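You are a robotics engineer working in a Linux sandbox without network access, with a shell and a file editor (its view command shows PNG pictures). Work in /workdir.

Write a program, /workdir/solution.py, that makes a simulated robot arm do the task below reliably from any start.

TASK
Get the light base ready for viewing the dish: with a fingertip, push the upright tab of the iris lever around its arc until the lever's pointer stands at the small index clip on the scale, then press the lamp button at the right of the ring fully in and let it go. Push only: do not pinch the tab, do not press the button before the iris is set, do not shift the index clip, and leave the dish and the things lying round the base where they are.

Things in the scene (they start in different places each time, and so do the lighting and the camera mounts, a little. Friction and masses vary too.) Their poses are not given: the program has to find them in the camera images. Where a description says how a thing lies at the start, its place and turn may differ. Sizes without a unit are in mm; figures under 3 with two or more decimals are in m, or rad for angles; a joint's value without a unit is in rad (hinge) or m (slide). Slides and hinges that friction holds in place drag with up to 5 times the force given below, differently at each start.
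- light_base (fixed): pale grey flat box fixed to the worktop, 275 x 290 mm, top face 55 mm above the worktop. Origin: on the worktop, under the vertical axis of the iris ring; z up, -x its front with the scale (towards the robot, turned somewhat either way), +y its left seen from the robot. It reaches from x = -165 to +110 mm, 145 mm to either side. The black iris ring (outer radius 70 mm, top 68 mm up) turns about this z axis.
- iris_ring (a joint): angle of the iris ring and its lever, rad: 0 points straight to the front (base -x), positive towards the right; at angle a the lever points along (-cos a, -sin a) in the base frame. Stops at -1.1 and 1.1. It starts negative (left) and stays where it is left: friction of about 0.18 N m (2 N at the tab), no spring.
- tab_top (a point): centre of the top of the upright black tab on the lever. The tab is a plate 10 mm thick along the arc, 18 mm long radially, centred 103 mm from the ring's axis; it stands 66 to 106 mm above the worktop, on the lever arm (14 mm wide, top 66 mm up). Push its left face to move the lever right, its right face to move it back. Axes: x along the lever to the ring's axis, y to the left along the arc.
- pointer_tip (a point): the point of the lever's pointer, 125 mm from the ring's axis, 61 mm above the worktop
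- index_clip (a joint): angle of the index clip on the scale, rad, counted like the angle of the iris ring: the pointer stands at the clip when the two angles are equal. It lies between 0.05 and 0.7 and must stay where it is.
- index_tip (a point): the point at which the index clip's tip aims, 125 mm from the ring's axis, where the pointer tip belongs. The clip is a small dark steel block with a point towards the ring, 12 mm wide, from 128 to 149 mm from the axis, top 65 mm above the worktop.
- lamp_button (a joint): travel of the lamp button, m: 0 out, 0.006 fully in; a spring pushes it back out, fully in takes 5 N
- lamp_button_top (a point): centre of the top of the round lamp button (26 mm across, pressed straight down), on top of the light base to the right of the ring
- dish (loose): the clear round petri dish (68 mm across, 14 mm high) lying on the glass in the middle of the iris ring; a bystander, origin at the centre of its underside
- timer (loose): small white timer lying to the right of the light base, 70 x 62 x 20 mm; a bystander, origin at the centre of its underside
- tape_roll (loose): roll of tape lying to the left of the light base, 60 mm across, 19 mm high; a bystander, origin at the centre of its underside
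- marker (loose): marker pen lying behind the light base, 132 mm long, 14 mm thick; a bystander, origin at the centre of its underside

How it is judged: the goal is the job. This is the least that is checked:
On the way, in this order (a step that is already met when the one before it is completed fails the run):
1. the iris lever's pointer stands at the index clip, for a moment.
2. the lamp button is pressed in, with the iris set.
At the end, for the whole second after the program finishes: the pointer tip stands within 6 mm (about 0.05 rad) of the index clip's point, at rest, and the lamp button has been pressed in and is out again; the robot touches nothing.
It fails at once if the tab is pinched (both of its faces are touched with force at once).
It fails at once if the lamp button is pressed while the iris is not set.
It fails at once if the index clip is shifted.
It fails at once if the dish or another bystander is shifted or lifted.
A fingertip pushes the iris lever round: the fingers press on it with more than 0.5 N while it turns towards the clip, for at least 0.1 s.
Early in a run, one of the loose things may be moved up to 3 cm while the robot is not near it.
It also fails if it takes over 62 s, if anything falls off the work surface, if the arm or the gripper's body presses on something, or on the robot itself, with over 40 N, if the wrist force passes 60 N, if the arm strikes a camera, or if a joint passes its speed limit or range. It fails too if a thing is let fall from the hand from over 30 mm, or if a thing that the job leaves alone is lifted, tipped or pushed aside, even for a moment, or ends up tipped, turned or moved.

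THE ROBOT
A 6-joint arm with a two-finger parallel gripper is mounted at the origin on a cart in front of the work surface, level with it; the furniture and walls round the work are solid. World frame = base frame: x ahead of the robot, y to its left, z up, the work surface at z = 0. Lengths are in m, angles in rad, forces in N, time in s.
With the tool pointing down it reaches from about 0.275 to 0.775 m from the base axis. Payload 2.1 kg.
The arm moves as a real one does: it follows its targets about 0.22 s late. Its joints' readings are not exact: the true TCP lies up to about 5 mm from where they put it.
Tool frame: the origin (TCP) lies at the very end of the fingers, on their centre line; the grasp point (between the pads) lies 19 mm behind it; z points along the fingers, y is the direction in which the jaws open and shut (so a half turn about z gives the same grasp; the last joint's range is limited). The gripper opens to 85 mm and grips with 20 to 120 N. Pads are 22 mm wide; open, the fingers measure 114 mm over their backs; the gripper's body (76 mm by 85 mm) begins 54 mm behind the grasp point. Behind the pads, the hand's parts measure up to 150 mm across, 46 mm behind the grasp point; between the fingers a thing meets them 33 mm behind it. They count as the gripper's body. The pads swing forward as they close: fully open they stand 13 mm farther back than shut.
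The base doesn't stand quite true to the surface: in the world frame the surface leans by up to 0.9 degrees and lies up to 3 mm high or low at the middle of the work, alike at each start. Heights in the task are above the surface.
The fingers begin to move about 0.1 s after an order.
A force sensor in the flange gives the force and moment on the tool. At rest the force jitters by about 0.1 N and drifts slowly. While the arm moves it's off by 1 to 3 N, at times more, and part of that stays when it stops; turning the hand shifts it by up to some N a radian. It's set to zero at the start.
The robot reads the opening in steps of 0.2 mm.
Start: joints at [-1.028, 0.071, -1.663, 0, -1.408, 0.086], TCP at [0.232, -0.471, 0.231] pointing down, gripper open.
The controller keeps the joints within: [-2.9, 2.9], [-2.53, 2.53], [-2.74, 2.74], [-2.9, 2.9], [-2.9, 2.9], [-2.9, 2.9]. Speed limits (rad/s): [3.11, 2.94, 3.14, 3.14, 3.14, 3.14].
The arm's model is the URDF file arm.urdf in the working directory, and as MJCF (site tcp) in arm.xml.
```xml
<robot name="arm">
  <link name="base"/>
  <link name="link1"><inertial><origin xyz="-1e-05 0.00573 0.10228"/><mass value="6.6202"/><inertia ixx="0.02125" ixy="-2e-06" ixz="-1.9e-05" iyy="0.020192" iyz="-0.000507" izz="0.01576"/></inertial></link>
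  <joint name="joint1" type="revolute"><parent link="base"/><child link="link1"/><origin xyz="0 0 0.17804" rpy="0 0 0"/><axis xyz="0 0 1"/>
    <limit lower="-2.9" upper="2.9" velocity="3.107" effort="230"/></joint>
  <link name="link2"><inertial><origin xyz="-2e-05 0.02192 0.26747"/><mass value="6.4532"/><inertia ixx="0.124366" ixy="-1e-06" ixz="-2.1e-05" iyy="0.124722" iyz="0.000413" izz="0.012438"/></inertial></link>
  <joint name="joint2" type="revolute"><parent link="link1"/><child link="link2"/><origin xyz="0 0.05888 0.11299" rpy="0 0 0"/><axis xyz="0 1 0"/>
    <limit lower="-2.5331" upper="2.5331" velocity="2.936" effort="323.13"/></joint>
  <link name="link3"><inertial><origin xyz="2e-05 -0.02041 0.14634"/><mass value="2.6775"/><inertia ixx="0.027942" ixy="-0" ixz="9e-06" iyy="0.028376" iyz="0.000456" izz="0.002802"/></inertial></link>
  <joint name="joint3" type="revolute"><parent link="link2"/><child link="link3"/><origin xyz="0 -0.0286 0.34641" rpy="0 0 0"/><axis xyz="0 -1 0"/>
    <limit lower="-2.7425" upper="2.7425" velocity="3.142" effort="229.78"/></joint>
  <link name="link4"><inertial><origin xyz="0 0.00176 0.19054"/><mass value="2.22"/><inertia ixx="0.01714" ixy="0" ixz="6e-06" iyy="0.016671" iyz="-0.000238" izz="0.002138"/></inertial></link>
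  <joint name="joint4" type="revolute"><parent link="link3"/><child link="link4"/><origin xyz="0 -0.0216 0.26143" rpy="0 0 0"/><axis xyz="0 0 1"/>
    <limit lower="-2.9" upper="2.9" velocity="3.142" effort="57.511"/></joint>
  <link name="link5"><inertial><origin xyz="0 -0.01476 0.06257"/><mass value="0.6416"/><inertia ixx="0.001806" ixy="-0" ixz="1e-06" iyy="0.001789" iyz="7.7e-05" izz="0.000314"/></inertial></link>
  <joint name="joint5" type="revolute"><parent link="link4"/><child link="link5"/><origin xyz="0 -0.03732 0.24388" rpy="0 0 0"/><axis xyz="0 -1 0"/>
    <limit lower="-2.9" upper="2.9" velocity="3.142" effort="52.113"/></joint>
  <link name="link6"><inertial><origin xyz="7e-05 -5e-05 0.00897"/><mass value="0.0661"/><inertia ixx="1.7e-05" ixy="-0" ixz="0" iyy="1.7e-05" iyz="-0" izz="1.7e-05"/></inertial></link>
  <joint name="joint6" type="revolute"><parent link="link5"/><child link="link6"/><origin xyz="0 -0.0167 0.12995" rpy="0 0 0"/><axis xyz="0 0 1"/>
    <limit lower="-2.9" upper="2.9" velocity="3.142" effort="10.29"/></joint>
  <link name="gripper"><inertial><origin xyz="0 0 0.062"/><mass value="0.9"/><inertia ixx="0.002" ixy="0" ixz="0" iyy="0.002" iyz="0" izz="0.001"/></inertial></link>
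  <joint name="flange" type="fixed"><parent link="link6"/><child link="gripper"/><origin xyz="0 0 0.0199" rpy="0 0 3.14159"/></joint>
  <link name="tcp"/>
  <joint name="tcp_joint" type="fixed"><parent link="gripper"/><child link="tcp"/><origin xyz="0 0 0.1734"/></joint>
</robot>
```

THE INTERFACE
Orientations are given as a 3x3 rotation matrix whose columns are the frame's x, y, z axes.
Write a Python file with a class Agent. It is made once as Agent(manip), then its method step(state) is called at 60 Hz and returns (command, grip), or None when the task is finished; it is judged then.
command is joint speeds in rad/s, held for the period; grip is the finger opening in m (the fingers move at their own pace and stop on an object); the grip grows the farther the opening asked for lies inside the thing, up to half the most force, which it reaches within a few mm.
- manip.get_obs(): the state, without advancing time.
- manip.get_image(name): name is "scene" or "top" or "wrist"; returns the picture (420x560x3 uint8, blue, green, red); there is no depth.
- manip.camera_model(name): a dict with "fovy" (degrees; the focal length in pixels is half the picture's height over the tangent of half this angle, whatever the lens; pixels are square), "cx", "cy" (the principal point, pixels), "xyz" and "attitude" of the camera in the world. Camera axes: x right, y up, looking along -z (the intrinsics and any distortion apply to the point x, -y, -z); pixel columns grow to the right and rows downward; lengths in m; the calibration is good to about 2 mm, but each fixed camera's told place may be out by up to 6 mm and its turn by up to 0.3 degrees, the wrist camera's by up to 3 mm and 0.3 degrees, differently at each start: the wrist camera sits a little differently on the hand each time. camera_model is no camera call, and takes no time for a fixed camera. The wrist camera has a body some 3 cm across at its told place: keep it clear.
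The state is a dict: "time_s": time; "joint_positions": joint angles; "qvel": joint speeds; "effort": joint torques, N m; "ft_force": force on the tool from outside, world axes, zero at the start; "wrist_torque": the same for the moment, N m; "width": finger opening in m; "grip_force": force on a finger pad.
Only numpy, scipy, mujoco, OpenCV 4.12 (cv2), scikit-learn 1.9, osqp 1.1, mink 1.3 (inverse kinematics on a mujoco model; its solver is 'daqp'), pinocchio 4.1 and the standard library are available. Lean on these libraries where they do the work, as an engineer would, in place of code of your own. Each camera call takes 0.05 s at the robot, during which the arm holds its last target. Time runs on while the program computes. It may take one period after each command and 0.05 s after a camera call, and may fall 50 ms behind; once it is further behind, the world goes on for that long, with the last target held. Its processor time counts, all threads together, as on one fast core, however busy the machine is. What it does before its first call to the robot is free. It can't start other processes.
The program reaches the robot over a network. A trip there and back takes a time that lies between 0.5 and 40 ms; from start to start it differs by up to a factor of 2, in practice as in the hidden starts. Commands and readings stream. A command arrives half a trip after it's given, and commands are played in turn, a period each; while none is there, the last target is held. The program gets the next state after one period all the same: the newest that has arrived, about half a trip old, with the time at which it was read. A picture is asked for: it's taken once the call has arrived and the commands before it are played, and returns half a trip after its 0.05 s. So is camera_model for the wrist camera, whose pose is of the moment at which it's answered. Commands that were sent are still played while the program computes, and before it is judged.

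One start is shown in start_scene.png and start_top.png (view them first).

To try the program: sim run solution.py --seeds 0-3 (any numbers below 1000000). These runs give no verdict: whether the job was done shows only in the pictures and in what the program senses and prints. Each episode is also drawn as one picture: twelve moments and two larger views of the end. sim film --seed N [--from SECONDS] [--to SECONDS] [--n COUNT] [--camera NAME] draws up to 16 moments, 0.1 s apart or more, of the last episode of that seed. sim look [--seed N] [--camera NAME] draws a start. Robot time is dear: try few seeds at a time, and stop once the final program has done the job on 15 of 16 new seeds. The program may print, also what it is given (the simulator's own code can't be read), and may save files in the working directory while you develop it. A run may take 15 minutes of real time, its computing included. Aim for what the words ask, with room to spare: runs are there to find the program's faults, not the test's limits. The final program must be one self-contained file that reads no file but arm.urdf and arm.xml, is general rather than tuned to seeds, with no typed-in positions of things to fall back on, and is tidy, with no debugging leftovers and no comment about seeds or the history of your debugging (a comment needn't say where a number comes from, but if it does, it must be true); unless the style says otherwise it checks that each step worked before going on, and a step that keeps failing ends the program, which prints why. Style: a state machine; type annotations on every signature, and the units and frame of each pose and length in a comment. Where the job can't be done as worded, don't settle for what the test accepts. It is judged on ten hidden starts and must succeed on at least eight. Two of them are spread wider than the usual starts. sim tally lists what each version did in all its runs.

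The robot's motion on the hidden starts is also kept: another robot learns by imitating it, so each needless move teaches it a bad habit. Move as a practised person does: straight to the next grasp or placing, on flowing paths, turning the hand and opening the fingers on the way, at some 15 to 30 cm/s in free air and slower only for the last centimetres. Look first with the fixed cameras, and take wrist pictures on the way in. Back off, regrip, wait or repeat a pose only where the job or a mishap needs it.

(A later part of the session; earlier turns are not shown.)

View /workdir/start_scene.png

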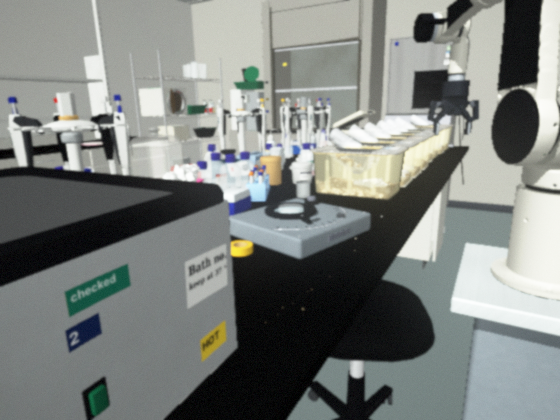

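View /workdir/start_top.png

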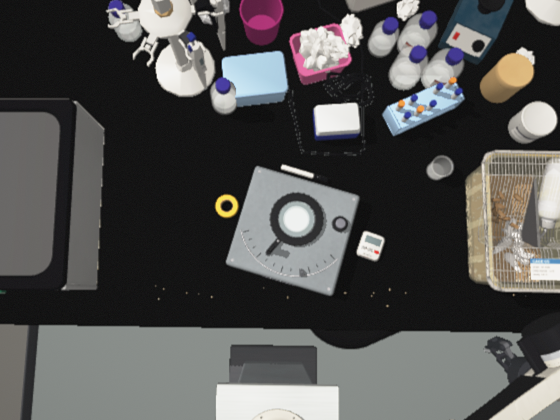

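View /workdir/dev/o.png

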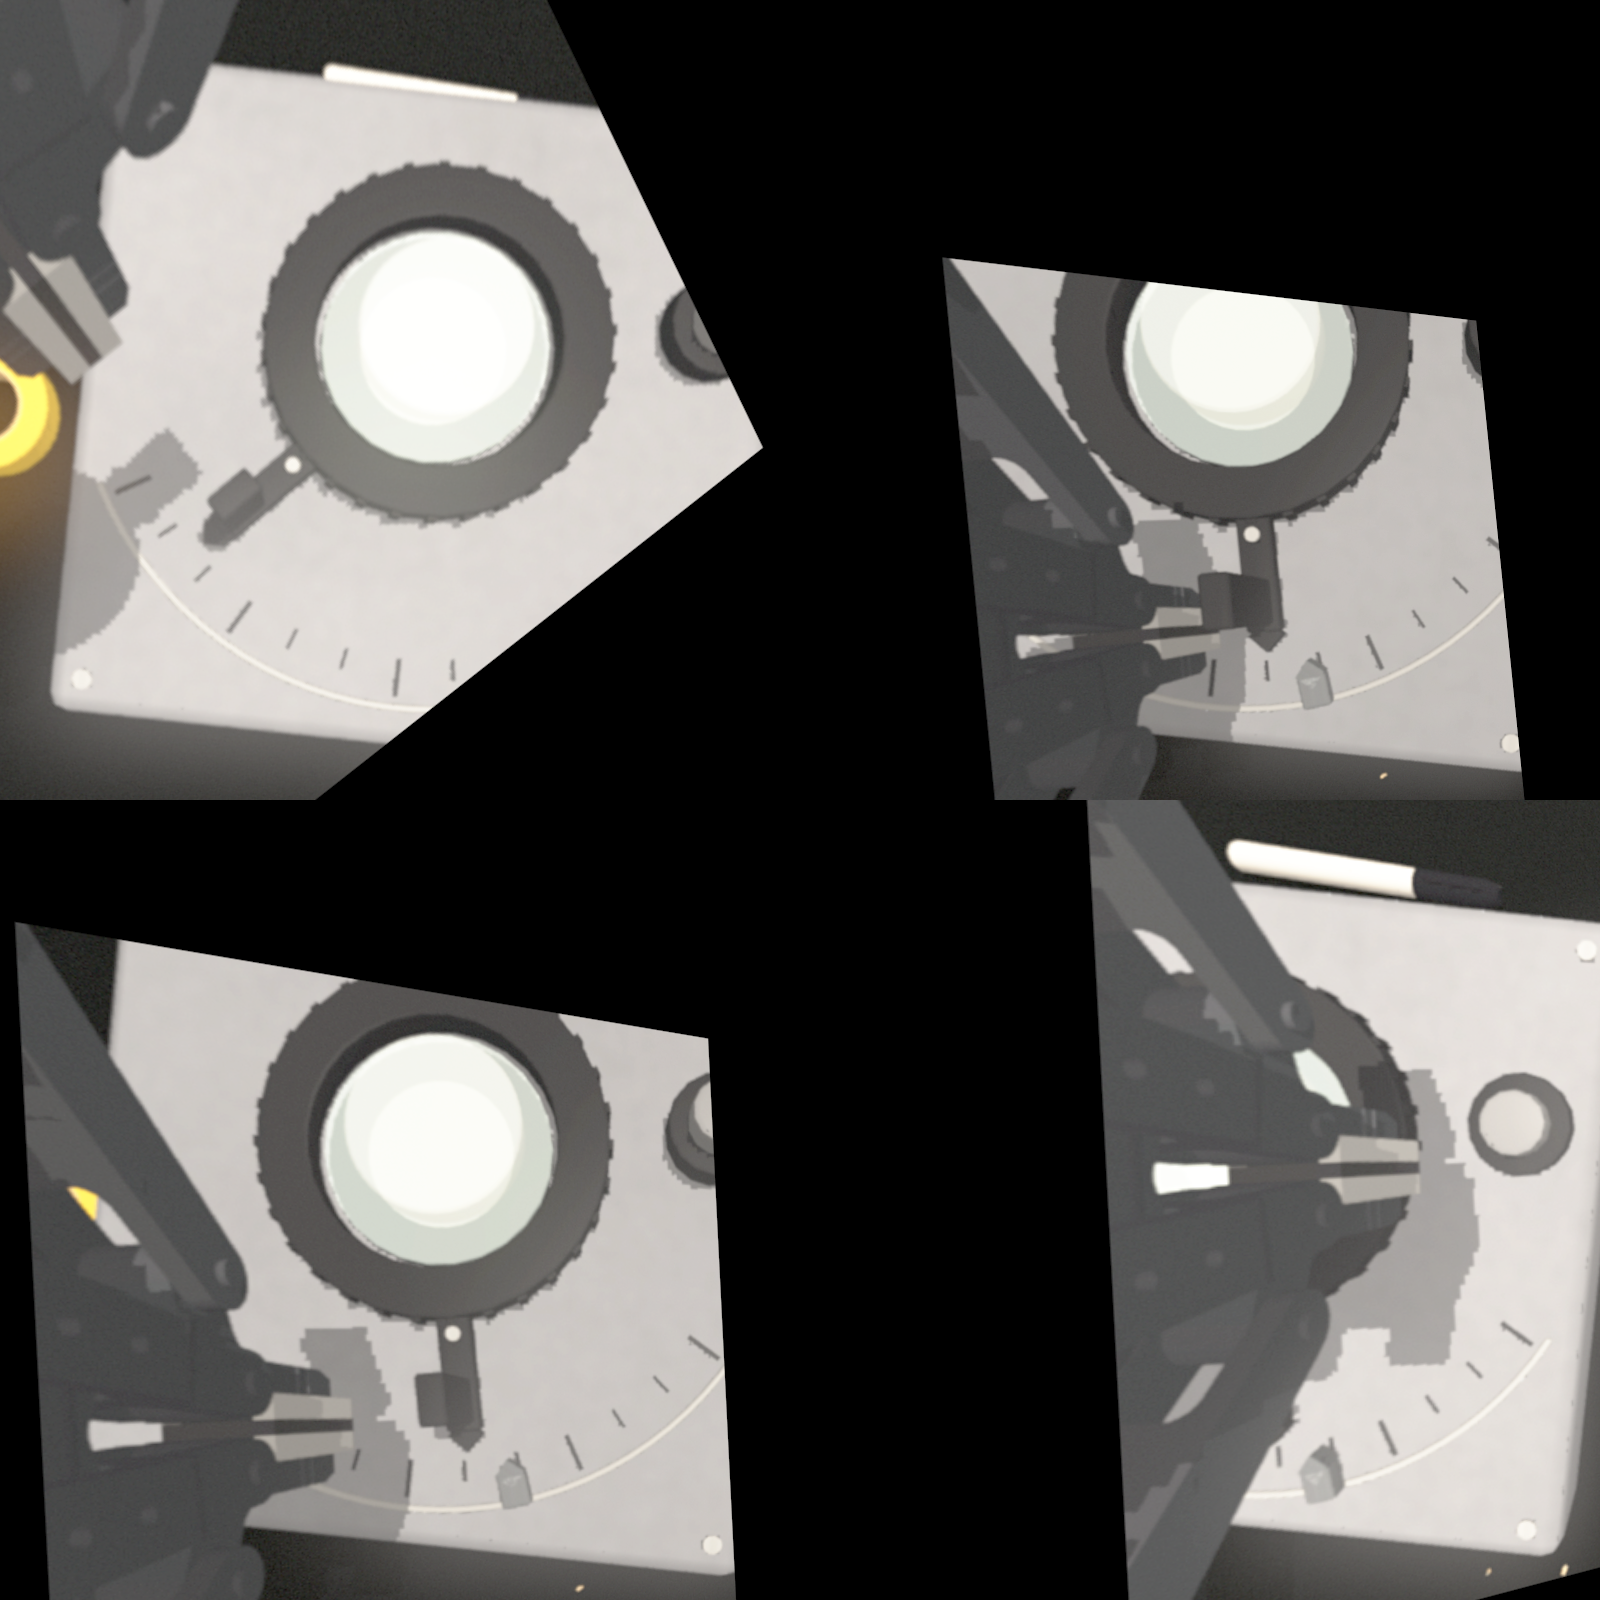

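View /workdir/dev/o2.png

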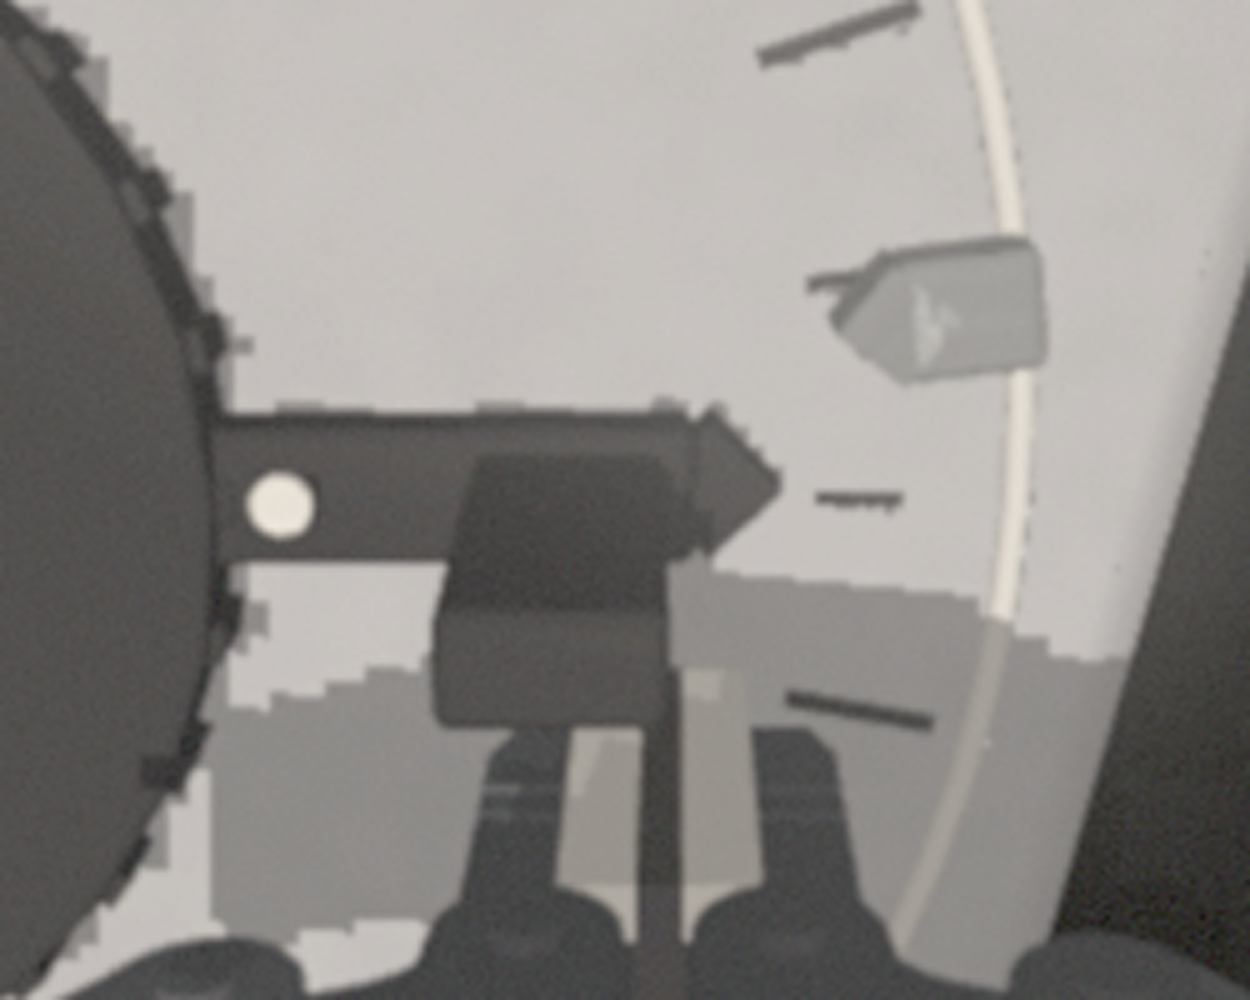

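```bash
cd /workdir; cat > solution.py <<'E'
"""Set the iris lever of a light base to its index clip, then press the lamp button.

The top camera finds the base. Wrist pictures taken on the way refine it. The shut
fingers push the tab round its arc, a picture confirms that the pointer stands at the
clip, and the button is pressed until the force sensor feels its end stop.

Lengths are in m, angles in rad, forces in N and times in s. Positions are in the world
frame unless a comment says otherwise. A *bearing* is a direction from the ring's axis,
anticlockwise from world +x; it grows as the lever moves to the right. A *pose* is
(x, y, z, heading) of the TCP with the fingers pointing down, where the heading is the
direction of tool x (the wrist camera's side), anticlockwise from world +x.
"""

from __future__ import annotations

from collections.abc import Callable, Generator
from dataclasses import dataclass
from enum import Enum, auto
from typing import Any

import cv2
import mujoco
import numpy as np
from numpy.typing import NDArray
from scipy.optimize import least_squares
from scipy.spatial.transform import Rotation

Array = NDArray[np.floating]

# The light base: radii from the ring's axis and heights above the worktop, m.
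TAB_RADIUS = 0.103
POINTER_RADIUS = 0.125
RING_TOP = 0.068
BUTTON_TOP = 0.073
BUTTON_TRAVEL = 0.006
LEVER_RANGE = (-1.15, 0.05)  # rad from the base's front: where the lever may start
CLIP_RANGE = (0.0, 0.75)  # rad from the base's front: where the clip may be

# Fingertip heights above the worktop, m.
VIEW_HEIGHT = 0.155  # end of the approach
CROSS_HEIGHT = 0.130  # clear of the tab's top
PUSH_HEIGHT = 0.089  # on the tab's face, clear of the lever arm, ring and clip
PRESS_HEIGHT = BUTTON_TOP + 0.006  # start of the slow press

# Differences in bearing between the TCP and the lever, rad.
CONTACT_GAP = 0.016 / TAB_RADIUS  # half a pad's width and half the tab's thickness
STANDOFF_GAP = 0.029 / TAB_RADIUS  # where the fingers come down beside the tab
RELEASE_GAP = 0.008 / TAB_RADIUS  # how far they draw back before rising
IRIS_TOLERANCE = 0.003 / POINTER_RADIUS  # pointer to clip, rad

# Motion.
PERIOD = 1 / 60  # s
SETTLE_TIME = 0.3  # s for the arm to catch up with its target
FREE_SPEED = 0.30  # m/s
PUSH_SPEED = 0.085  # m/s
PRESS_SPEED = 0.022  # m/s
TURN_SPEED = 1.0  # rad/s of heading
MAX_JOINT_SPEED = 2.6  # rad/s
MAX_WRIST_TURN = 2.65  # rad from the arm's direction to the heading, within joint 6's range
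GRIP_SHUT = 0.0  # m

# Forces, N.
PRESSED_FORCE = 11.0  # well past the 5 N that takes the button fully in
LANDING_FORCE = 15.0  # upwards while coming down: the fingers have met something
JAM_FORCE = 35.0

MAX_TRIES = 4  # for each step
TIME_LIMIT = 55.0  # s


class StepFailed(Exception):
    """A step cannot be completed; the message says why."""


def direction(angle: float | Array) -> Array:
    """Horizontal unit vector(s) at an angle (rad) anticlockwise from +x."""
    return np.stack([np.cos(angle), np.sin(angle)], axis=-1)


# ---------------------------------------------------------------------------- vision


@dataclass(frozen=True)
class Outline:
    """Points on the upright walls of a part, in the part's own horizontal frame."""

    points: Array  # (n, 2), m
    normals: Array  # (n, 2), unit vectors out of the wall
    heights: Array  # (n, 2), the wall's bottom and top above the worktop, m
    signs: Array  # (n,), +1 where the part is darker than what is beside it, else -1

    @staticmethod
    def circle(radius: float, heights: tuple[float, float], count: int, *,
               x: float = 0.0, hole: bool = False, sign: float = 1.0) -> Outline:
        """A round wall about (x, 0); that of a hole faces inwards. Lengths in m."""
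        rays = direction(np.linspace(0, 2 * np.pi, count, endpoint=False))
        return Outline(radius * rays + (x, 0.0), -rays if hole else rays,
                       np.tile(heights, (count, 1)), np.full(count, sign))

    @staticmethod
    def walls(corners: list[tuple[float, float]], heights: tuple[float, float],
              spacing: float, sign: float = 1.0) -> Outline:
        """Straight walls through corners that run anticlockwise. Lengths in m."""
        points, normals = [], []
        for start, end in zip(np.array(corners[:-1]), np.array(corners[1:])):
            side = end - start
            length = np.linalg.norm(side)
            count = max(round(length / spacing), 1)
            points += [start + side * (i + 0.5) / count for i in range(count)]
            normals += [np.array([side[1], -side[0]]) / length] * count
        return Outline(np.array(points), np.array(normals),
                       np.tile(heights, (len(points), 1)), np.full(len(points), sign))

    def __add__(self, other: Outline) -> Outline:
        return Outline(*(np.concatenate(pair)
                         for pair in zip(vars(self).values(), vars(other).values())))


# Origin on the ring's axis; x towards the base's back for BOX, outwards for LEVER and CLIP.
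BOX = Outline.walls([(0.110, 0.145), (-0.165, 0.145), (-0.165, -0.145), (0.110, -0.145),
                     (0.110, 0.145)], (0.050, 0.050), 0.012, sign=-1.0)
RING = (Outline.circle(0.0703, (0.056, RING_TOP), 100)
        + Outline.circle(0.050, (0.056, RING_TOP), 70, hole=True))
LEVER = (Outline.walls([(0.074, -0.007), (0.090, -0.007)], (0.060, 0.066), 0.002)
         + Outline.walls([(0.118, -0.007), (0.125, 0.0), (0.118, 0.007)], (0.058, 0.063), 0.0015)
         + Outline.walls([(0.116, 0.007), (0.074, 0.007)], (0.060, 0.066), 0.003)
         + Outline.circle(0.003, (0.067, 0.067), 16, x=0.078, sign=-1.0))  # its bright screw
CLIP = Outline.walls([(0.128, 0.0), (0.135, -0.006), (0.149, -0.006), (0.149, 0.006),
                      (0.135, 0.006), (0.128, 0.0)], (0.057, 0.065), 0.0015)
# Origin on the button's axis: its black collar and its bright top.
BUTTON = (Outline.circle(0.020, (0.055, 0.063), 40)
          + Outline.circle(0.013, (BUTTON_TOP, BUTTON_TOP), 24, sign=-1.0))


class View:
    """One picture with its camera model."""

    EDGE_CAP = 0.35  # step in log brightness that counts as a full edge
    MIN_EDGE = 0.2  # step in log brightness below which a point is left out of a fit

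    def __init__(self, image: NDArray[np.uint8], model: dict[str, Any]) -> None:
        grey = cv2.cvtColor(image, cv2.COLOR_BGR2GRAY).astype(np.float32)
        self.brightness = np.log(cv2.GaussianBlur(grey, (0, 0), 0.6) + 20.0)
        self.focal = image.shape[0] / 2 / np.tan(np.radians(model["fovy"]) / 2)  # pixels
        self.principal = np.array([model["cx"], model["cy"]])  # pixels
        self.position = np.array(model["xyz"])  # world, m
        self.attitude = np.array(model["attitude"])  # camera axes in the world
        self.pixel = (self.position[2] - RING_TOP) / self.focal  # a pixel on the base, m

    def sample(self, xy: Array, z: float | Array) -> Array:
        """Log brightness at a 2D array of world points (m); NaN outside the picture."""
        world = np.dstack([xy, np.broadcast_to(z, xy.shape[:2])])
        seen = (world - self.position) @ self.attitude
        pixels = self.principal + self.focal * seen[..., :2] * (1, -1) / -seen[..., 2:]
        return cv2.remap(self.brightness, pixels.astype(np.float32), None,
                         cv2.INTER_LINEAR, borderValue=np.nan)

    def silhouette(self, outline: Outline, origin: Array,
                   angles: Array) -> tuple[Array, Array, Array]:
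        """World xy, normals and z (m) of the outline at origin (m), for each angle (rad).

        A wall that faces the camera ends at its bottom in the picture, any other at its top.
        """
        turns = np.stack([direction(angles), direction(angles + np.pi / 2)], axis=1)
        xy = origin[:2] + outline.points @ turns
        normals = outline.normals @ turns
        facing = np.sum(normals * (self.position[:2] - xy), axis=-1) > 0
        return xy, normals, origin[2] + np.where(facing, *outline.heights.T)

    def best_angle(self, outline: Outline, origin: Array, low: float,
                   high: float) -> tuple[float, float]:
        """The outline's turn (rad) about origin (world, m) and its match, from 0 to 1."""
        angles = np.arange(low, high, 0.004)
        xy, normals, z = self.silhouette(outline, origin, angles)
        reach = normals * max(0.001, 0.8 * self.pixel)
        steps = outline.signs * (self.sample(xy + reach, z) - self.sample(xy - reach, z))
        match = np.tanh(np.nan_to_num(steps) / self.EDGE_CAP).mean(axis=1)
        match = np.convolve(match, np.ones(5) / 5, mode="same")
        return float(angles[match.argmax()]), float(match.max())

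    def fit_origin(self, outline: Outline, origin: Array, windows: tuple[float, ...],
                   fit_height: bool) -> tuple[Array, float]:
        """Refine a round part's origin (world, m), seeking edges within each window (m).

        Also returns the share of the outline's points that lie on an edge.
        """
        origin = origin.copy()
        unknowns = 3 if fit_height else 2
        scale = max(0.0007, 0.5 * self.pixel)  # m
        share = 0.0
        for window in windows:
            xy, normals, z = (a[0] for a in self.silhouette(outline, origin, np.zeros(1)))
            offsets = np.arange(-window, window, self.pixel / 2)
            rays = self.sample(xy[:, None] + offsets[:, None] * normals[:, None], z[:, None])
            steps = outline.signs[:, None] * np.nan_to_num(rays[:, 4:] - rays[:, :-4])
            clear = steps.max(axis=1) > self.MIN_EDGE
            if clear.sum() < 12:
                return origin, 0.0
            found = offsets[2 + steps.argmax(axis=1)][clear]
            parallax = np.sum(normals * (xy - self.position[:2]), axis=1) / (self.position[2] - z)
            slopes = np.column_stack([normals, parallax])[clear, :unknowns]
            fit = least_squares(lambda shift: (slopes @ shift - found) / scale,
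                                np.linalg.lstsq(slopes, found)[0], lambda _: slopes / scale,
                                loss="cauchy", x_scale=scale, ftol=1e-4, max_nfev=20)
            origin[:unknowns] += fit.x
            share = float(np.sum(np.abs(fit.fun) < 2) / len(xy))
        return origin, share

    def find_annulus(self, low: Array, high: Array, radii: tuple[float, float, float],
                     cell: float) -> Array:
        """Origin (world, m) of the best dark annulus on a pale ground in a box of xy (m).

        radii are those of the annulus, inner and outer, and of the ground round it, m.
        """
        inner, outer, ground = radii
        half = round(ground / cell)
        axes = [np.arange(a - half * cell, b + half * cell, cell) for a, b in zip(low, high)]
        grid = np.dstack(np.meshgrid(*axes, indexing="ij"))
        plan = np.nan_to_num(np.exp(self.sample(grid, RING_TOP)))
        distance = np.hypot(*np.mgrid[-half:half + 1, -half:half + 1]) * cell
        template = ((distance < inner) | (distance > outer)).astype(np.float32)
        match = cv2.matchTemplate(plan, template, cv2.TM_CCOEFF_NORMED)
        row, column = np.unravel_index(match.argmax(), match.shape)
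        return np.append(grid[row + half, column + half], 0.0)


@dataclass
class LightBase:
    """What is known of the light base."""

    origin: Array  # on the worktop under the ring's axis, world, m
    lever: float  # bearing, rad
    clip: float  # bearing, rad
    button: Array  # from origin to the worktop under the button, world axes, m

    @property
    def shortfall(self) -> float:
        """How far the lever has yet to turn to the right, rad."""
        return self.clip - self.lever


def survey_base(view: View) -> LightBase | None:
    """Find the base anywhere within the arm's reach in a picture from the top camera."""
    origin = view.find_annulus(np.array([0.28, -0.5]), np.array([0.85, 0.5]),
                               (0.050, 0.070, 0.100), 0.003)
    origin, ring_share = view.fit_origin(RING, origin, (0.010, 0.008), fit_height=False)
    yaw, box_match = view.best_angle(BOX, origin, -0.9, 0.9)
    front = yaw + np.pi
    lever, lever_match = view.best_angle(LEVER, origin, *np.add(front, LEVER_RANGE))
    clip, clip_match = view.best_angle(CLIP, origin, *np.add(front, CLIP_RANGE))
    right = origin[:2] + 0.11 * direction(yaw - np.pi / 2)
    button = view.find_annulus(right - 0.05, right + 0.05, (0.013, 0.020, 0.026), 0.0015)
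    button, button_share = view.fit_origin(BUTTON, button, (0.007,), fit_height=False)
    if min(ring_share, button_share, box_match) < 0.4 or min(lever_match, clip_match) < 0.15:
        return None
    return LightBase(origin, lever, clip, button - origin)
E
cat > dev/v3.py <<'E'
import sys,pickle,glob,time; sys.path.insert(0,'.')
from solution import *
np.set_printoptions(precision=4,suppress=True)
shots,log=pickle.load(open(sorted(glob.glob('dev/p1_*'))[-1],'rb'))
def draw(v,im,ol,o,a,col,S):
    xy,n,z=v.silhouette(ol,o,np.array([a])); q=(np.c_[xy[0],z[0]]-v.position)@v.attitude
    for p in v.principal+v.focal*q[:,:2]*(1,-1)/-q[:,2:]: cv2.circle(im,tuple(np.round((p+.5)*S-.5).astype(int)),1,col,-1)
t=time.process_time(); b=survey_base(View(*shots[0][1:3])); print(b,time.process_time()-t)
O=[]
for k,l0 in zip(range(1,8),[b.lever]*3+[3.17,3.25,3.25,3.25]):
    t=time.process_time()
    v=View(*shots[k][1:3]); o,sh=v.fit_origin(RING,b.origin,(.018,.008,.004),True)
    l=v.best_angle(LEVER,o,l0-.3,l0+.3); c=v.best_angle(CLIP,o,b.clip-.3,b.clip+.3)
    bt,bs=v.fit_origin(BUTTON,o+b.button,(.007,.004),False)
    print(k,o,sh,np.array(l),np.array(c),bt,bs,time.process_time()-t)
    im=cv2.resize(shots[k][1],None,fx=2,fy=2,interpolation=cv2.INTER_CUBIC)
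    draw(v,im,RING,o,0,(0,0,255),2);draw(v,im,LEVER,o,l[0],(0,255,0),2);draw(v,im,CLIP,o,c[0],(255,0,0),2);draw(v,im,BUTTON,bt,0,(0,0,255),2)
    O.append(im[:700,:900])
cv2.imwrite('dev/o.png',np.vstack([np.hstack([O[1],O[4]]),np.hstack([O[5],O[6]])]))
E
OMP_NUM_THREADS=1 python dev/v3.py; for s in $(seq 10 33); do sim look --seed $s --camera top; done | tail -1
```

View /workdir/dev/o.png

```text
LightBase(origin=array([0.5948, 0.1048, 0.    ]), lever=2.2835926535897944, clip=3.365592653589794, button=array([ 0.009 , -0.1135,  0.    ])) 0.028228260999999977
1 [ 0.6043  0.0944 -0.0016] 0.9 [2.2756 0.8902] [3.2056 0.0473] [ 0.6121 -0.0203 -0.0016] 0.28125 0.007639665000000018
2 [0.6037 0.0947 0.0001] 0.7588235294117647 [2.2796 0.9264] [3.1096 0.0008] [ 0.6127 -0.0188  0.0001] 0.0 0.006896625000000045
3 [0.6033 0.095  0.0004] 0.5647058823529412 [2.2796 0.9183] [3.0656 0.    ] [ 0.6123 -0.0185  0.0004] 0.0 0.006828914999999991
4 [0.603  0.0969 0.    ] 0.5588235294117647 [3.154  0.9558] [3.3656 0.4369] [ 0.612  -0.0166  0.    ] 0.0 0.007017137999999978
5 [0.6029 0.0969 0.    ] 0.5882352941176471 [3.246  0.9555] [3.3656 0.4641] [ 0.6119 -0.0166  0.    ] 0.0 0.007163224999999995
6 [0.6033 0.0967 0.0004] 0.8352941176470589 [3.246  0.9472] [3.3656 0.4376] [ 0.6113 -0.0175  0.0004] 0.359375 0.007914525000000006
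7 [0.6027 0.0974 0.0001] 0.24705882352941178 [3.254  0.1354] [3.3816 0.529 ] [ 0.6106 -0.0166  0.0001] 1.0 0.008416594999999971
picture: /workdir/pics/look_28.png
```

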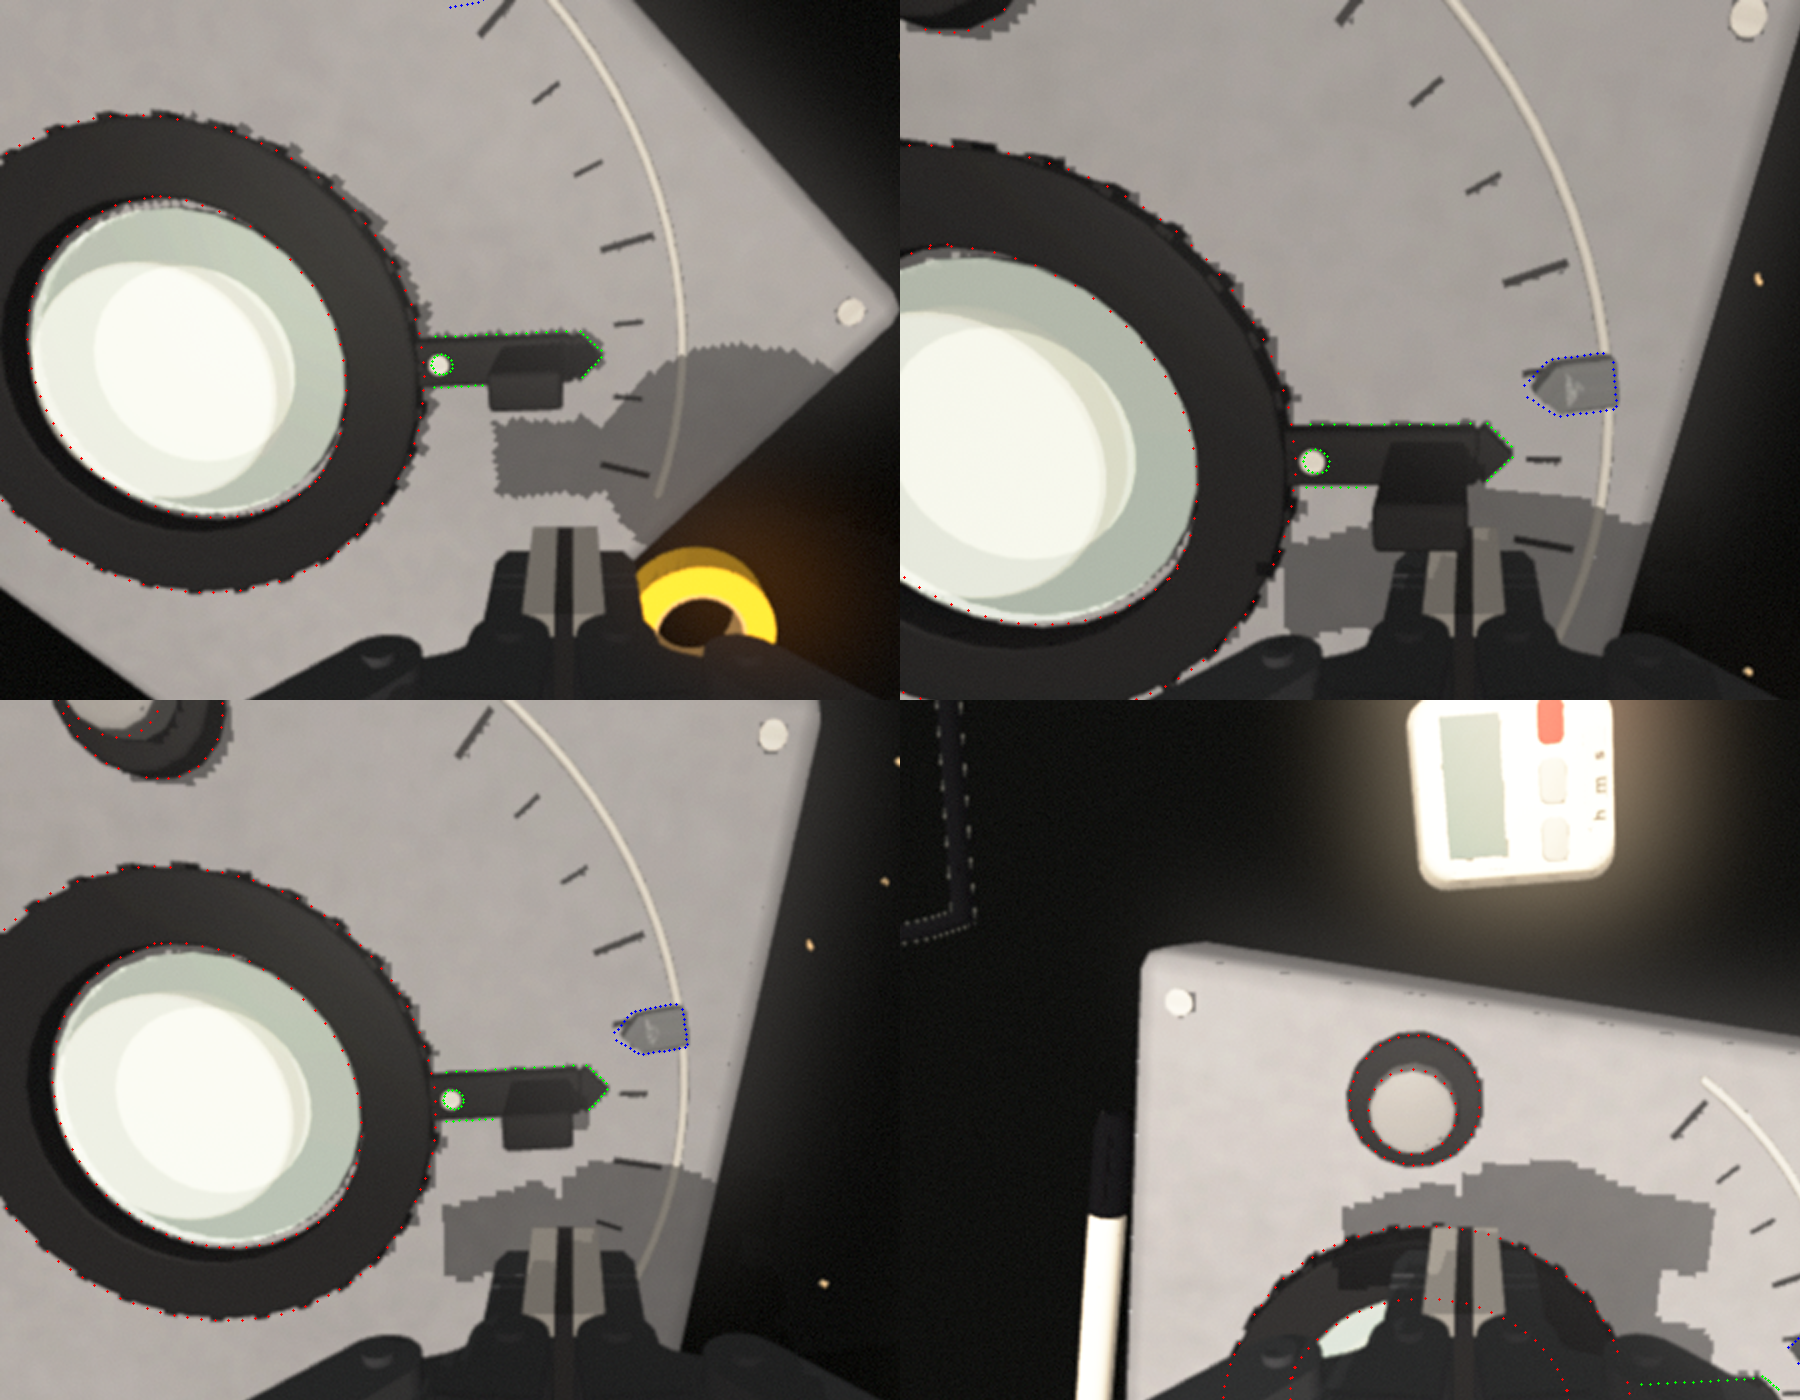

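```bash
cd /workdir; cat > dev/v4.py <<'E'
import sys,pickle,glob,time; sys.path.insert(0,'.')
import solution
from solution import *
np.set_printoptions(precision=3,suppress=True)
shots,log=pickle.load(open(sorted(glob.glob('dev/p1_*'))[-1],'rb'))
m=shots[0][2]
def px(v,P):
    q=(P-v.position)@v.attitude; return v.principal+v.focal*q[...,:2]*(1,-1)/-q[...,2:]
rec=[]
for n in ('best_angle','fit_origin'):
    def w(f):
        def g(*a,**k):
            r=f(*a,**k); rec.append(r); return r
        return g
    setattr(View,n,w(getattr(View,n)))
O=[]
for k in range(int(sys.argv[1]),int(sys.argv[2])+1):
    im=cv2.imread(f'pics/look_{k}.png'); v=View(im,m); rec.clear(); b=survey_base(v)
    o=rec[0][0]; yaw=rec[1][0]; bt=rec[4][0]-o
    print(k,b is not None,o[:2],'yaw %.2f lev %.2f clip %.2f'%(yaw,rec[2][0]-yaw-np.pi,rec[3][0]-yaw-np.pi),np.array([bt[:2]@direction(yaw),bt[:2]@direction(yaw+np.pi/2)]),np.array([r[1] for r in rec]))
    c=px(v,o+[-.03,0,.06]).astype(int); S=2
    im=cv2.resize(im,None,fx=S,fy=S,interpolation=cv2.INTER_CUBIC)
    for P,col in((np.r_[o[:2]+.16*direction(rec[3][0]),.06],(0,0,255)),(np.r_[o[:2]+.135*direction(rec[2][0]),.06],(0,255,0)),(rec[4][0]+[0,0,.073],(255,0,0))):
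        cv2.circle(im,tuple(((px(v,P)+.5)*S).astype(int)),2,col,-1)
    O.append(im[(c[1]-70)*S:(c[1]+70)*S,(c[0]-70)*S:(c[0]+70)*S])
cv2.imwrite('dev/o.png',np.vstack([np.hstack(O[i:i+6]) for i in range(0,len(O),6)]))
E
OMP_NUM_THREADS=1 python dev/v4.py 5 28
```

View /workdir/dev/o.png

```text
5 True [ 0.596 -0.078] yaw -0.19 lev -0.68 clip 0.11 [ 0.021 -0.109] [0.506 0.538 0.269 0.192 1.   ]
6 True [0.52 0.08] yaw 0.02 lev -0.87 clip 0.66 [ 0.022 -0.111] [0.835 0.978 0.715 0.452 1.   ]
7 True [0.532 0.071] yaw -0.58 lev -0.76 clip 0.20 [ 0.022 -0.108] [0.459 0.744 0.29  0.293 1.   ]
8 True [ 0.562 -0.022] yaw 0.05 lev -0.91 clip 0.66 [ 0.021 -0.112] [0.859 0.928 0.577 0.5   1.   ]
9 True [0.561 0.041] yaw -0.16 lev -0.51 clip 0.17 [ 0.02  -0.112] [0.918 0.938 0.684 0.59  1.   ]
10 True [0.574 0.052] yaw 0.00 lev -0.61 clip 0.14 [ 0.021 -0.112] [0.9   0.893 0.571 0.486 0.984]
11 True [ 0.545 -0.144] yaw -0.13 lev -0.57 clip 0.06 [ 0.019 -0.112] [0.476 0.767 0.338 0.413 1.   ]
12 True [ 0.547 -0.088] yaw -0.06 lev -0.82 clip 0.30 [ 0.021 -0.112] [0.976 0.933 0.634 0.659 1.   ]
13 True [0.539 0.087] yaw 0.01 lev -0.36 clip 0.40 [ 0.015 -0.111] [0.488 0.581 0.63  0.508 1.   ]
14 True [0.642 0.192] yaw -0.19 lev -0.75 clip 0.50 [ 0.015 -0.111] [0.5   0.474 0.362 0.496 1.   ]
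15 True [0.518 0.087] yaw 0.51 lev -0.69 clip 0.10 [ 0.019 -0.112] [0.641 0.928 0.507 0.394 1.   ]
16 True [0.526 0.121] yaw -0.50 lev -0.59 clip 0.69 [ 0.023 -0.107] [0.518 0.549 0.394 0.241 0.969]
17 True [ 0.473 -0.184] yaw -0.26 lev -0.68 clip 0.67 [ 0.018 -0.107] [0.482 0.762 0.796 0.464 0.984]
18 True [0.587 0.099] yaw -0.22 lev -0.57 clip 0.63 [ 0.022 -0.109] [0.482 0.827 0.287 0.312 1.   ]
19 True [ 0.528 -0.156] yaw -0.52 lev -0.61 clip 0.42 [ 0.02  -0.112] [0.894 0.968 0.585 0.599 1.   ]
20 True [ 0.563 -0.168] yaw 0.13 lev -0.95 clip 0.18 [ 0.023 -0.11 ] [0.447 0.527 0.203 0.441 1.   ]
21 True [ 0.513 -0.189] yaw -0.42 lev -0.47 clip 0.39 [ 0.019 -0.109] [0.565 0.673 0.699 0.456 1.   ]
22 True [ 0.581 -0.102] yaw -0.17 lev -0.38 clip 0.54 [ 0.016 -0.109] [0.512 0.62  0.731 0.513 1.   ]
23 True [0.59  0.225] yaw 0.03 lev -0.93 clip 0.27 [ 0.021 -0.111] [0.841 0.976 0.66  0.549 1.   ]
24 True [ 0.502 -0.123] yaw -0.12 lev -0.87 clip 0.06 [ 0.018 -0.112] [0.541 0.875 0.419 0.319 1.   ]
25 True [ 0.54  -0.056] yaw -0.26 lev -0.47 clip 0.62 [ 0.019 -0.112] [0.547 0.673 0.308 0.479 1.   ]
26 True [ 0.527 -0.154] yaw -0.16 lev -0.55 clip 0.08 [ 0.02  -0.111] [0.559 0.722 0.382 0.358 0.891]
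27 True [ 0.527 -0.03 ] yaw -0.01 lev -0.52 clip 0.68 [ 0.018 -0.111] [0.624 0.829 0.627 0.533 1.   ]
28 True [0.588 0.051] yaw -0.29 lev -0.58 clip 0.27 [ 0.017 -0.112] [0.529 0.78  0.63  0.461 1.   ]
```

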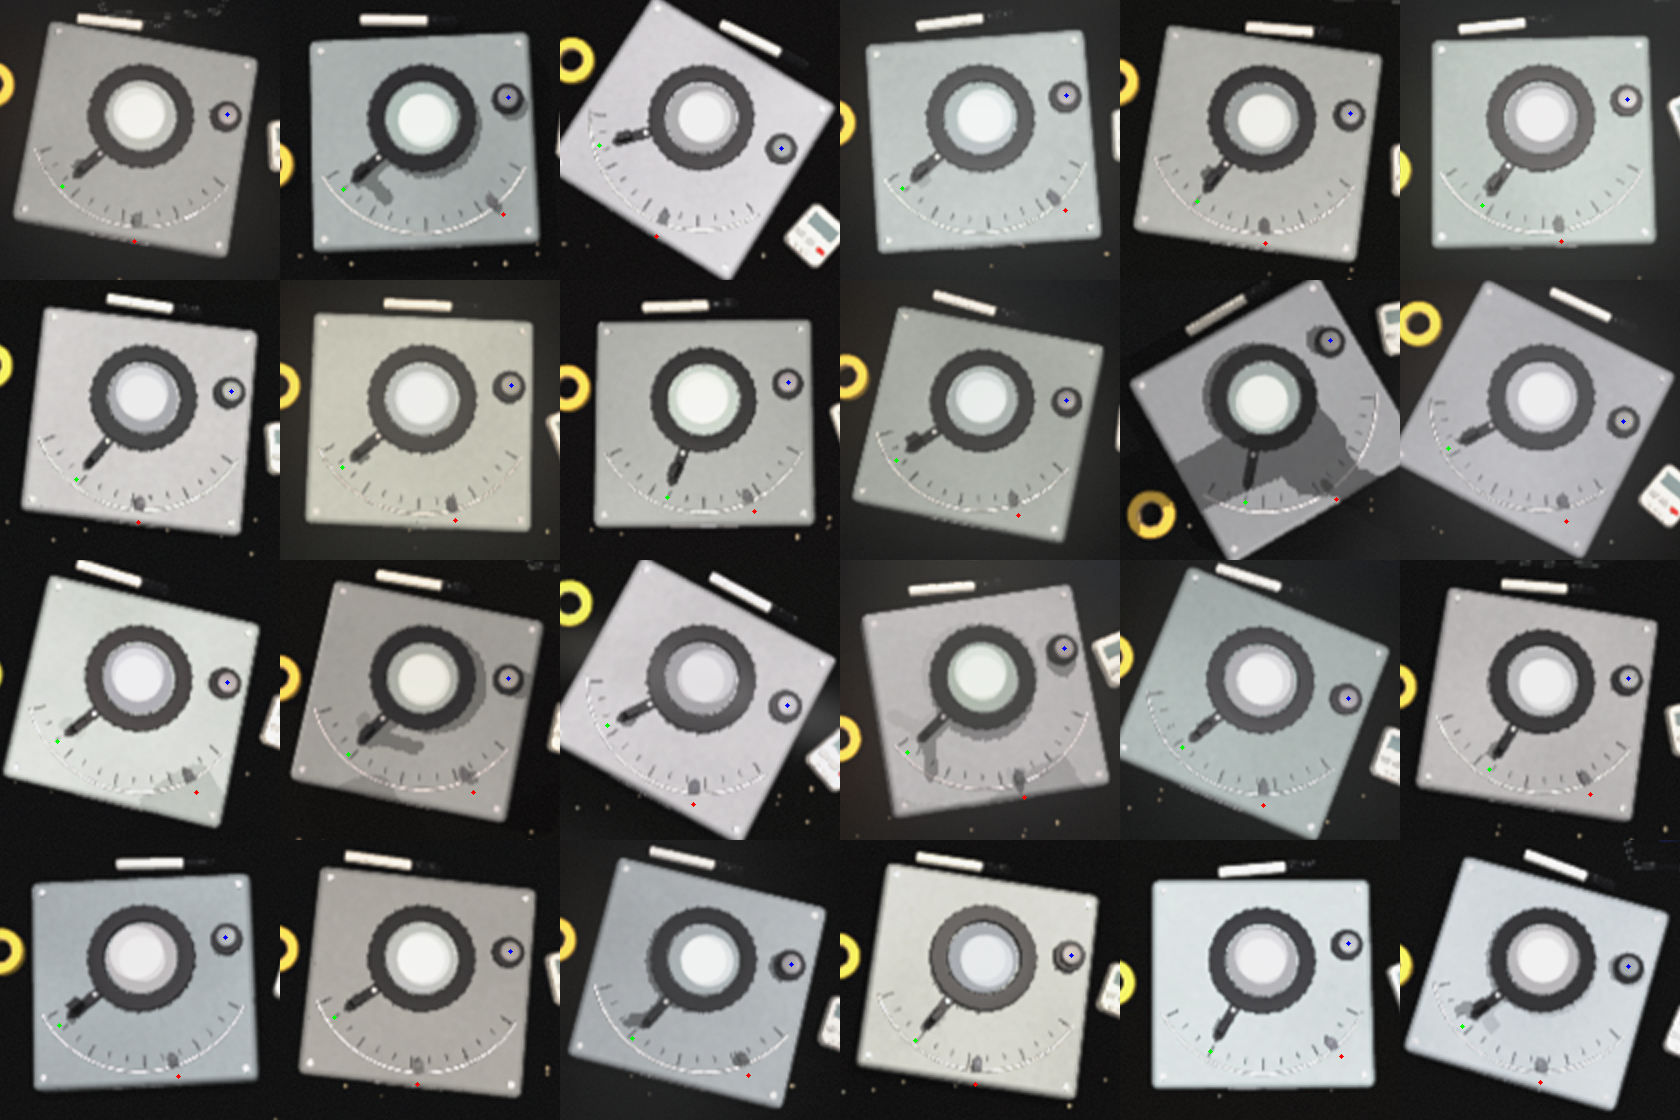

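```bash
cd /workdir; cat > dev/v5.py <<'E'
import sys,pickle,glob,time; sys.path.insert(0,'.')
import solution
from solution import *
np.set_printoptions(precision=1,suppress=True,linewidth=200)
shots,log=pickle.load(open(sorted(glob.glob('dev/p1_*'))[-1],'rb'))
m=shots[0][2]
ls=solution.least_squares
def f(fun,x0,*a,**k):
    r=ls(fun,x0,*a,**k); print(x0*1e3,r.x*1e3,r.nfev,r.status,r.cost,np.log1p(fun(x0)**2).sum()/2); print(r.fun[::4]); return r
solution.least_squares=f
v=View(cv2.imread('pics/look_5.png'),m)
o=v.find_annulus(np.array([0.28, -0.5]), np.array([0.85, 0.5]),(0.050, 0.070, 0.100), 0.003); print(o*1e3)
print(v.fit_origin(RING,o,(.01,.008),False))
E
python dev/v5.py
```

```text
[595. -77.   0.]
[ 3.5 -0.7] [4.9 1.6] 17 2 141.2881186836026 152.30790879030712
[ 3.7  4.9  4.9  4.5  4.   4.2  2.3  2.4  3.3  2.3  3.5  1.7  2.2  0.8  0.8 -0.  -0.6  0.1 -0.1  0.8  0.9  1.9  2.8  3.6  3.3 -3.  -3.2 -3.9 -5.1 -3.9 -4.5 -4.1 -2.8 -1.7 -1.2 -1.1 -0.6 -0.5  0.3
 -1.2 -1.6 -0.8 -2.7]
[-1.4 -2.2] [-4.1 -2.3] 7 2 137.9541268896418 146.8098461723202
[ 1.   0.7  0.6  0.7  1.   1.5  0.3  2.1  3.   2.9  3.8  3.6  4.3  4.7  4.   4.   2.8  3.3  2.7  1.9  2.   2.1  1.2  1.3  0.6  0.5  1.  -0.1 -0.6 -1.5 -2.7 -4.  -4.3 -4.4 -4.1 -4.4 -4.3 -2.7 -1.7
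 -0.5 -0.1  0.1  0.1]
(array([ 0.6, -0.1,  0. ]), 0.5058823529411764)
```

```bash
cd /workdir; cat > dev/v5.py <<'E'
import sys,pickle,glob,time; sys.path.insert(0,'.')
from solution import *
np.set_printoptions(precision=3,suppress=True,linewidth=200)
shots,log=pickle.load(open(sorted(glob.glob('dev/p1_*'))[-1],'rb'))
m=shots[0][2]
vs=[View(*pickle.load(open(f,'rb'))['top']) for f in glob.glob('dev/p0_*')]+[View(cv2.imread(f'pics/look_{k}.png'),m) for k in [1,2,3]+list(range(5,15))]
for v in vs:
    o=v.find_annulus(np.array([0.28, -0.5]), np.array([0.85, 0.5]),(0.050, 0.070, 0.100), 0.003)
    print(v.fit_origin(RING,o,(.01,.008),False),v.fit_origin(RING,o,(.01,.008),True))
E
python dev/v5.py
```

```text
(array([ 0.557, -0.104,  0.   ]), 0.9058823529411765) (array([ 0.56 , -0.107, -0.026]), 1.0)
(array([0.595, 0.105, 0.   ]), 0.9647058823529412) (array([ 0.599,  0.106, -0.026]), 1.0)
(array([0.595, 0.105, 0.   ]), 0.9647058823529412) (array([ 0.599,  0.106, -0.026]), 1.0)
(array([0.582, 0.011, 0.   ]), 0.6058823529411764) (array([ 0.591,  0.011, -0.049]), 0.9882352941176471)
(array([ 0.523, -0.104,  0.   ]), 0.6529411764705882) (array([ 0.528, -0.109, -0.041]), 0.9882352941176471)
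(array([ 0.596, -0.078,  0.   ]), 0.5058823529411764) (array([ 0.609, -0.083, -0.065]), 1.0)
(array([0.52, 0.08, 0.  ]), 0.8352941176470589) (array([ 0.524,  0.081, -0.035]), 0.9882352941176471)
(array([0.532, 0.071, 0.   ]), 0.4588235294117647) (array([ 0.54 ,  0.072, -0.057]), 1.0)
(array([ 0.562, -0.022,  0.   ]), 0.8588235294117647) (array([ 0.565, -0.023, -0.023]), 0.9941176470588236)
(array([0.561, 0.041, 0.   ]), 0.9176470588235294) (array([ 0.565,  0.041, -0.033]), 1.0)
(array([0.574, 0.052, 0.   ]), 0.9) (array([ 0.577,  0.053, -0.021]), 0.9764705882352941)
(array([ 0.545, -0.144,  0.   ]), 0.4764705882352941) (array([ 0.552, -0.154, -0.053]), 1.0)
(array([ 0.547, -0.088,  0.   ]), 0.9764705882352941) (array([ 0.55, -0.09, -0.02]), 1.0)
(array([0.539, 0.087, 0.   ]), 0.48823529411764705) (array([ 0.544,  0.088, -0.065]), 0.9941176470588236)
(array([0.642, 0.192, 0.   ]), 0.5) (array([ 0.653,  0.198, -0.064]), 0.9941176470588236)
```

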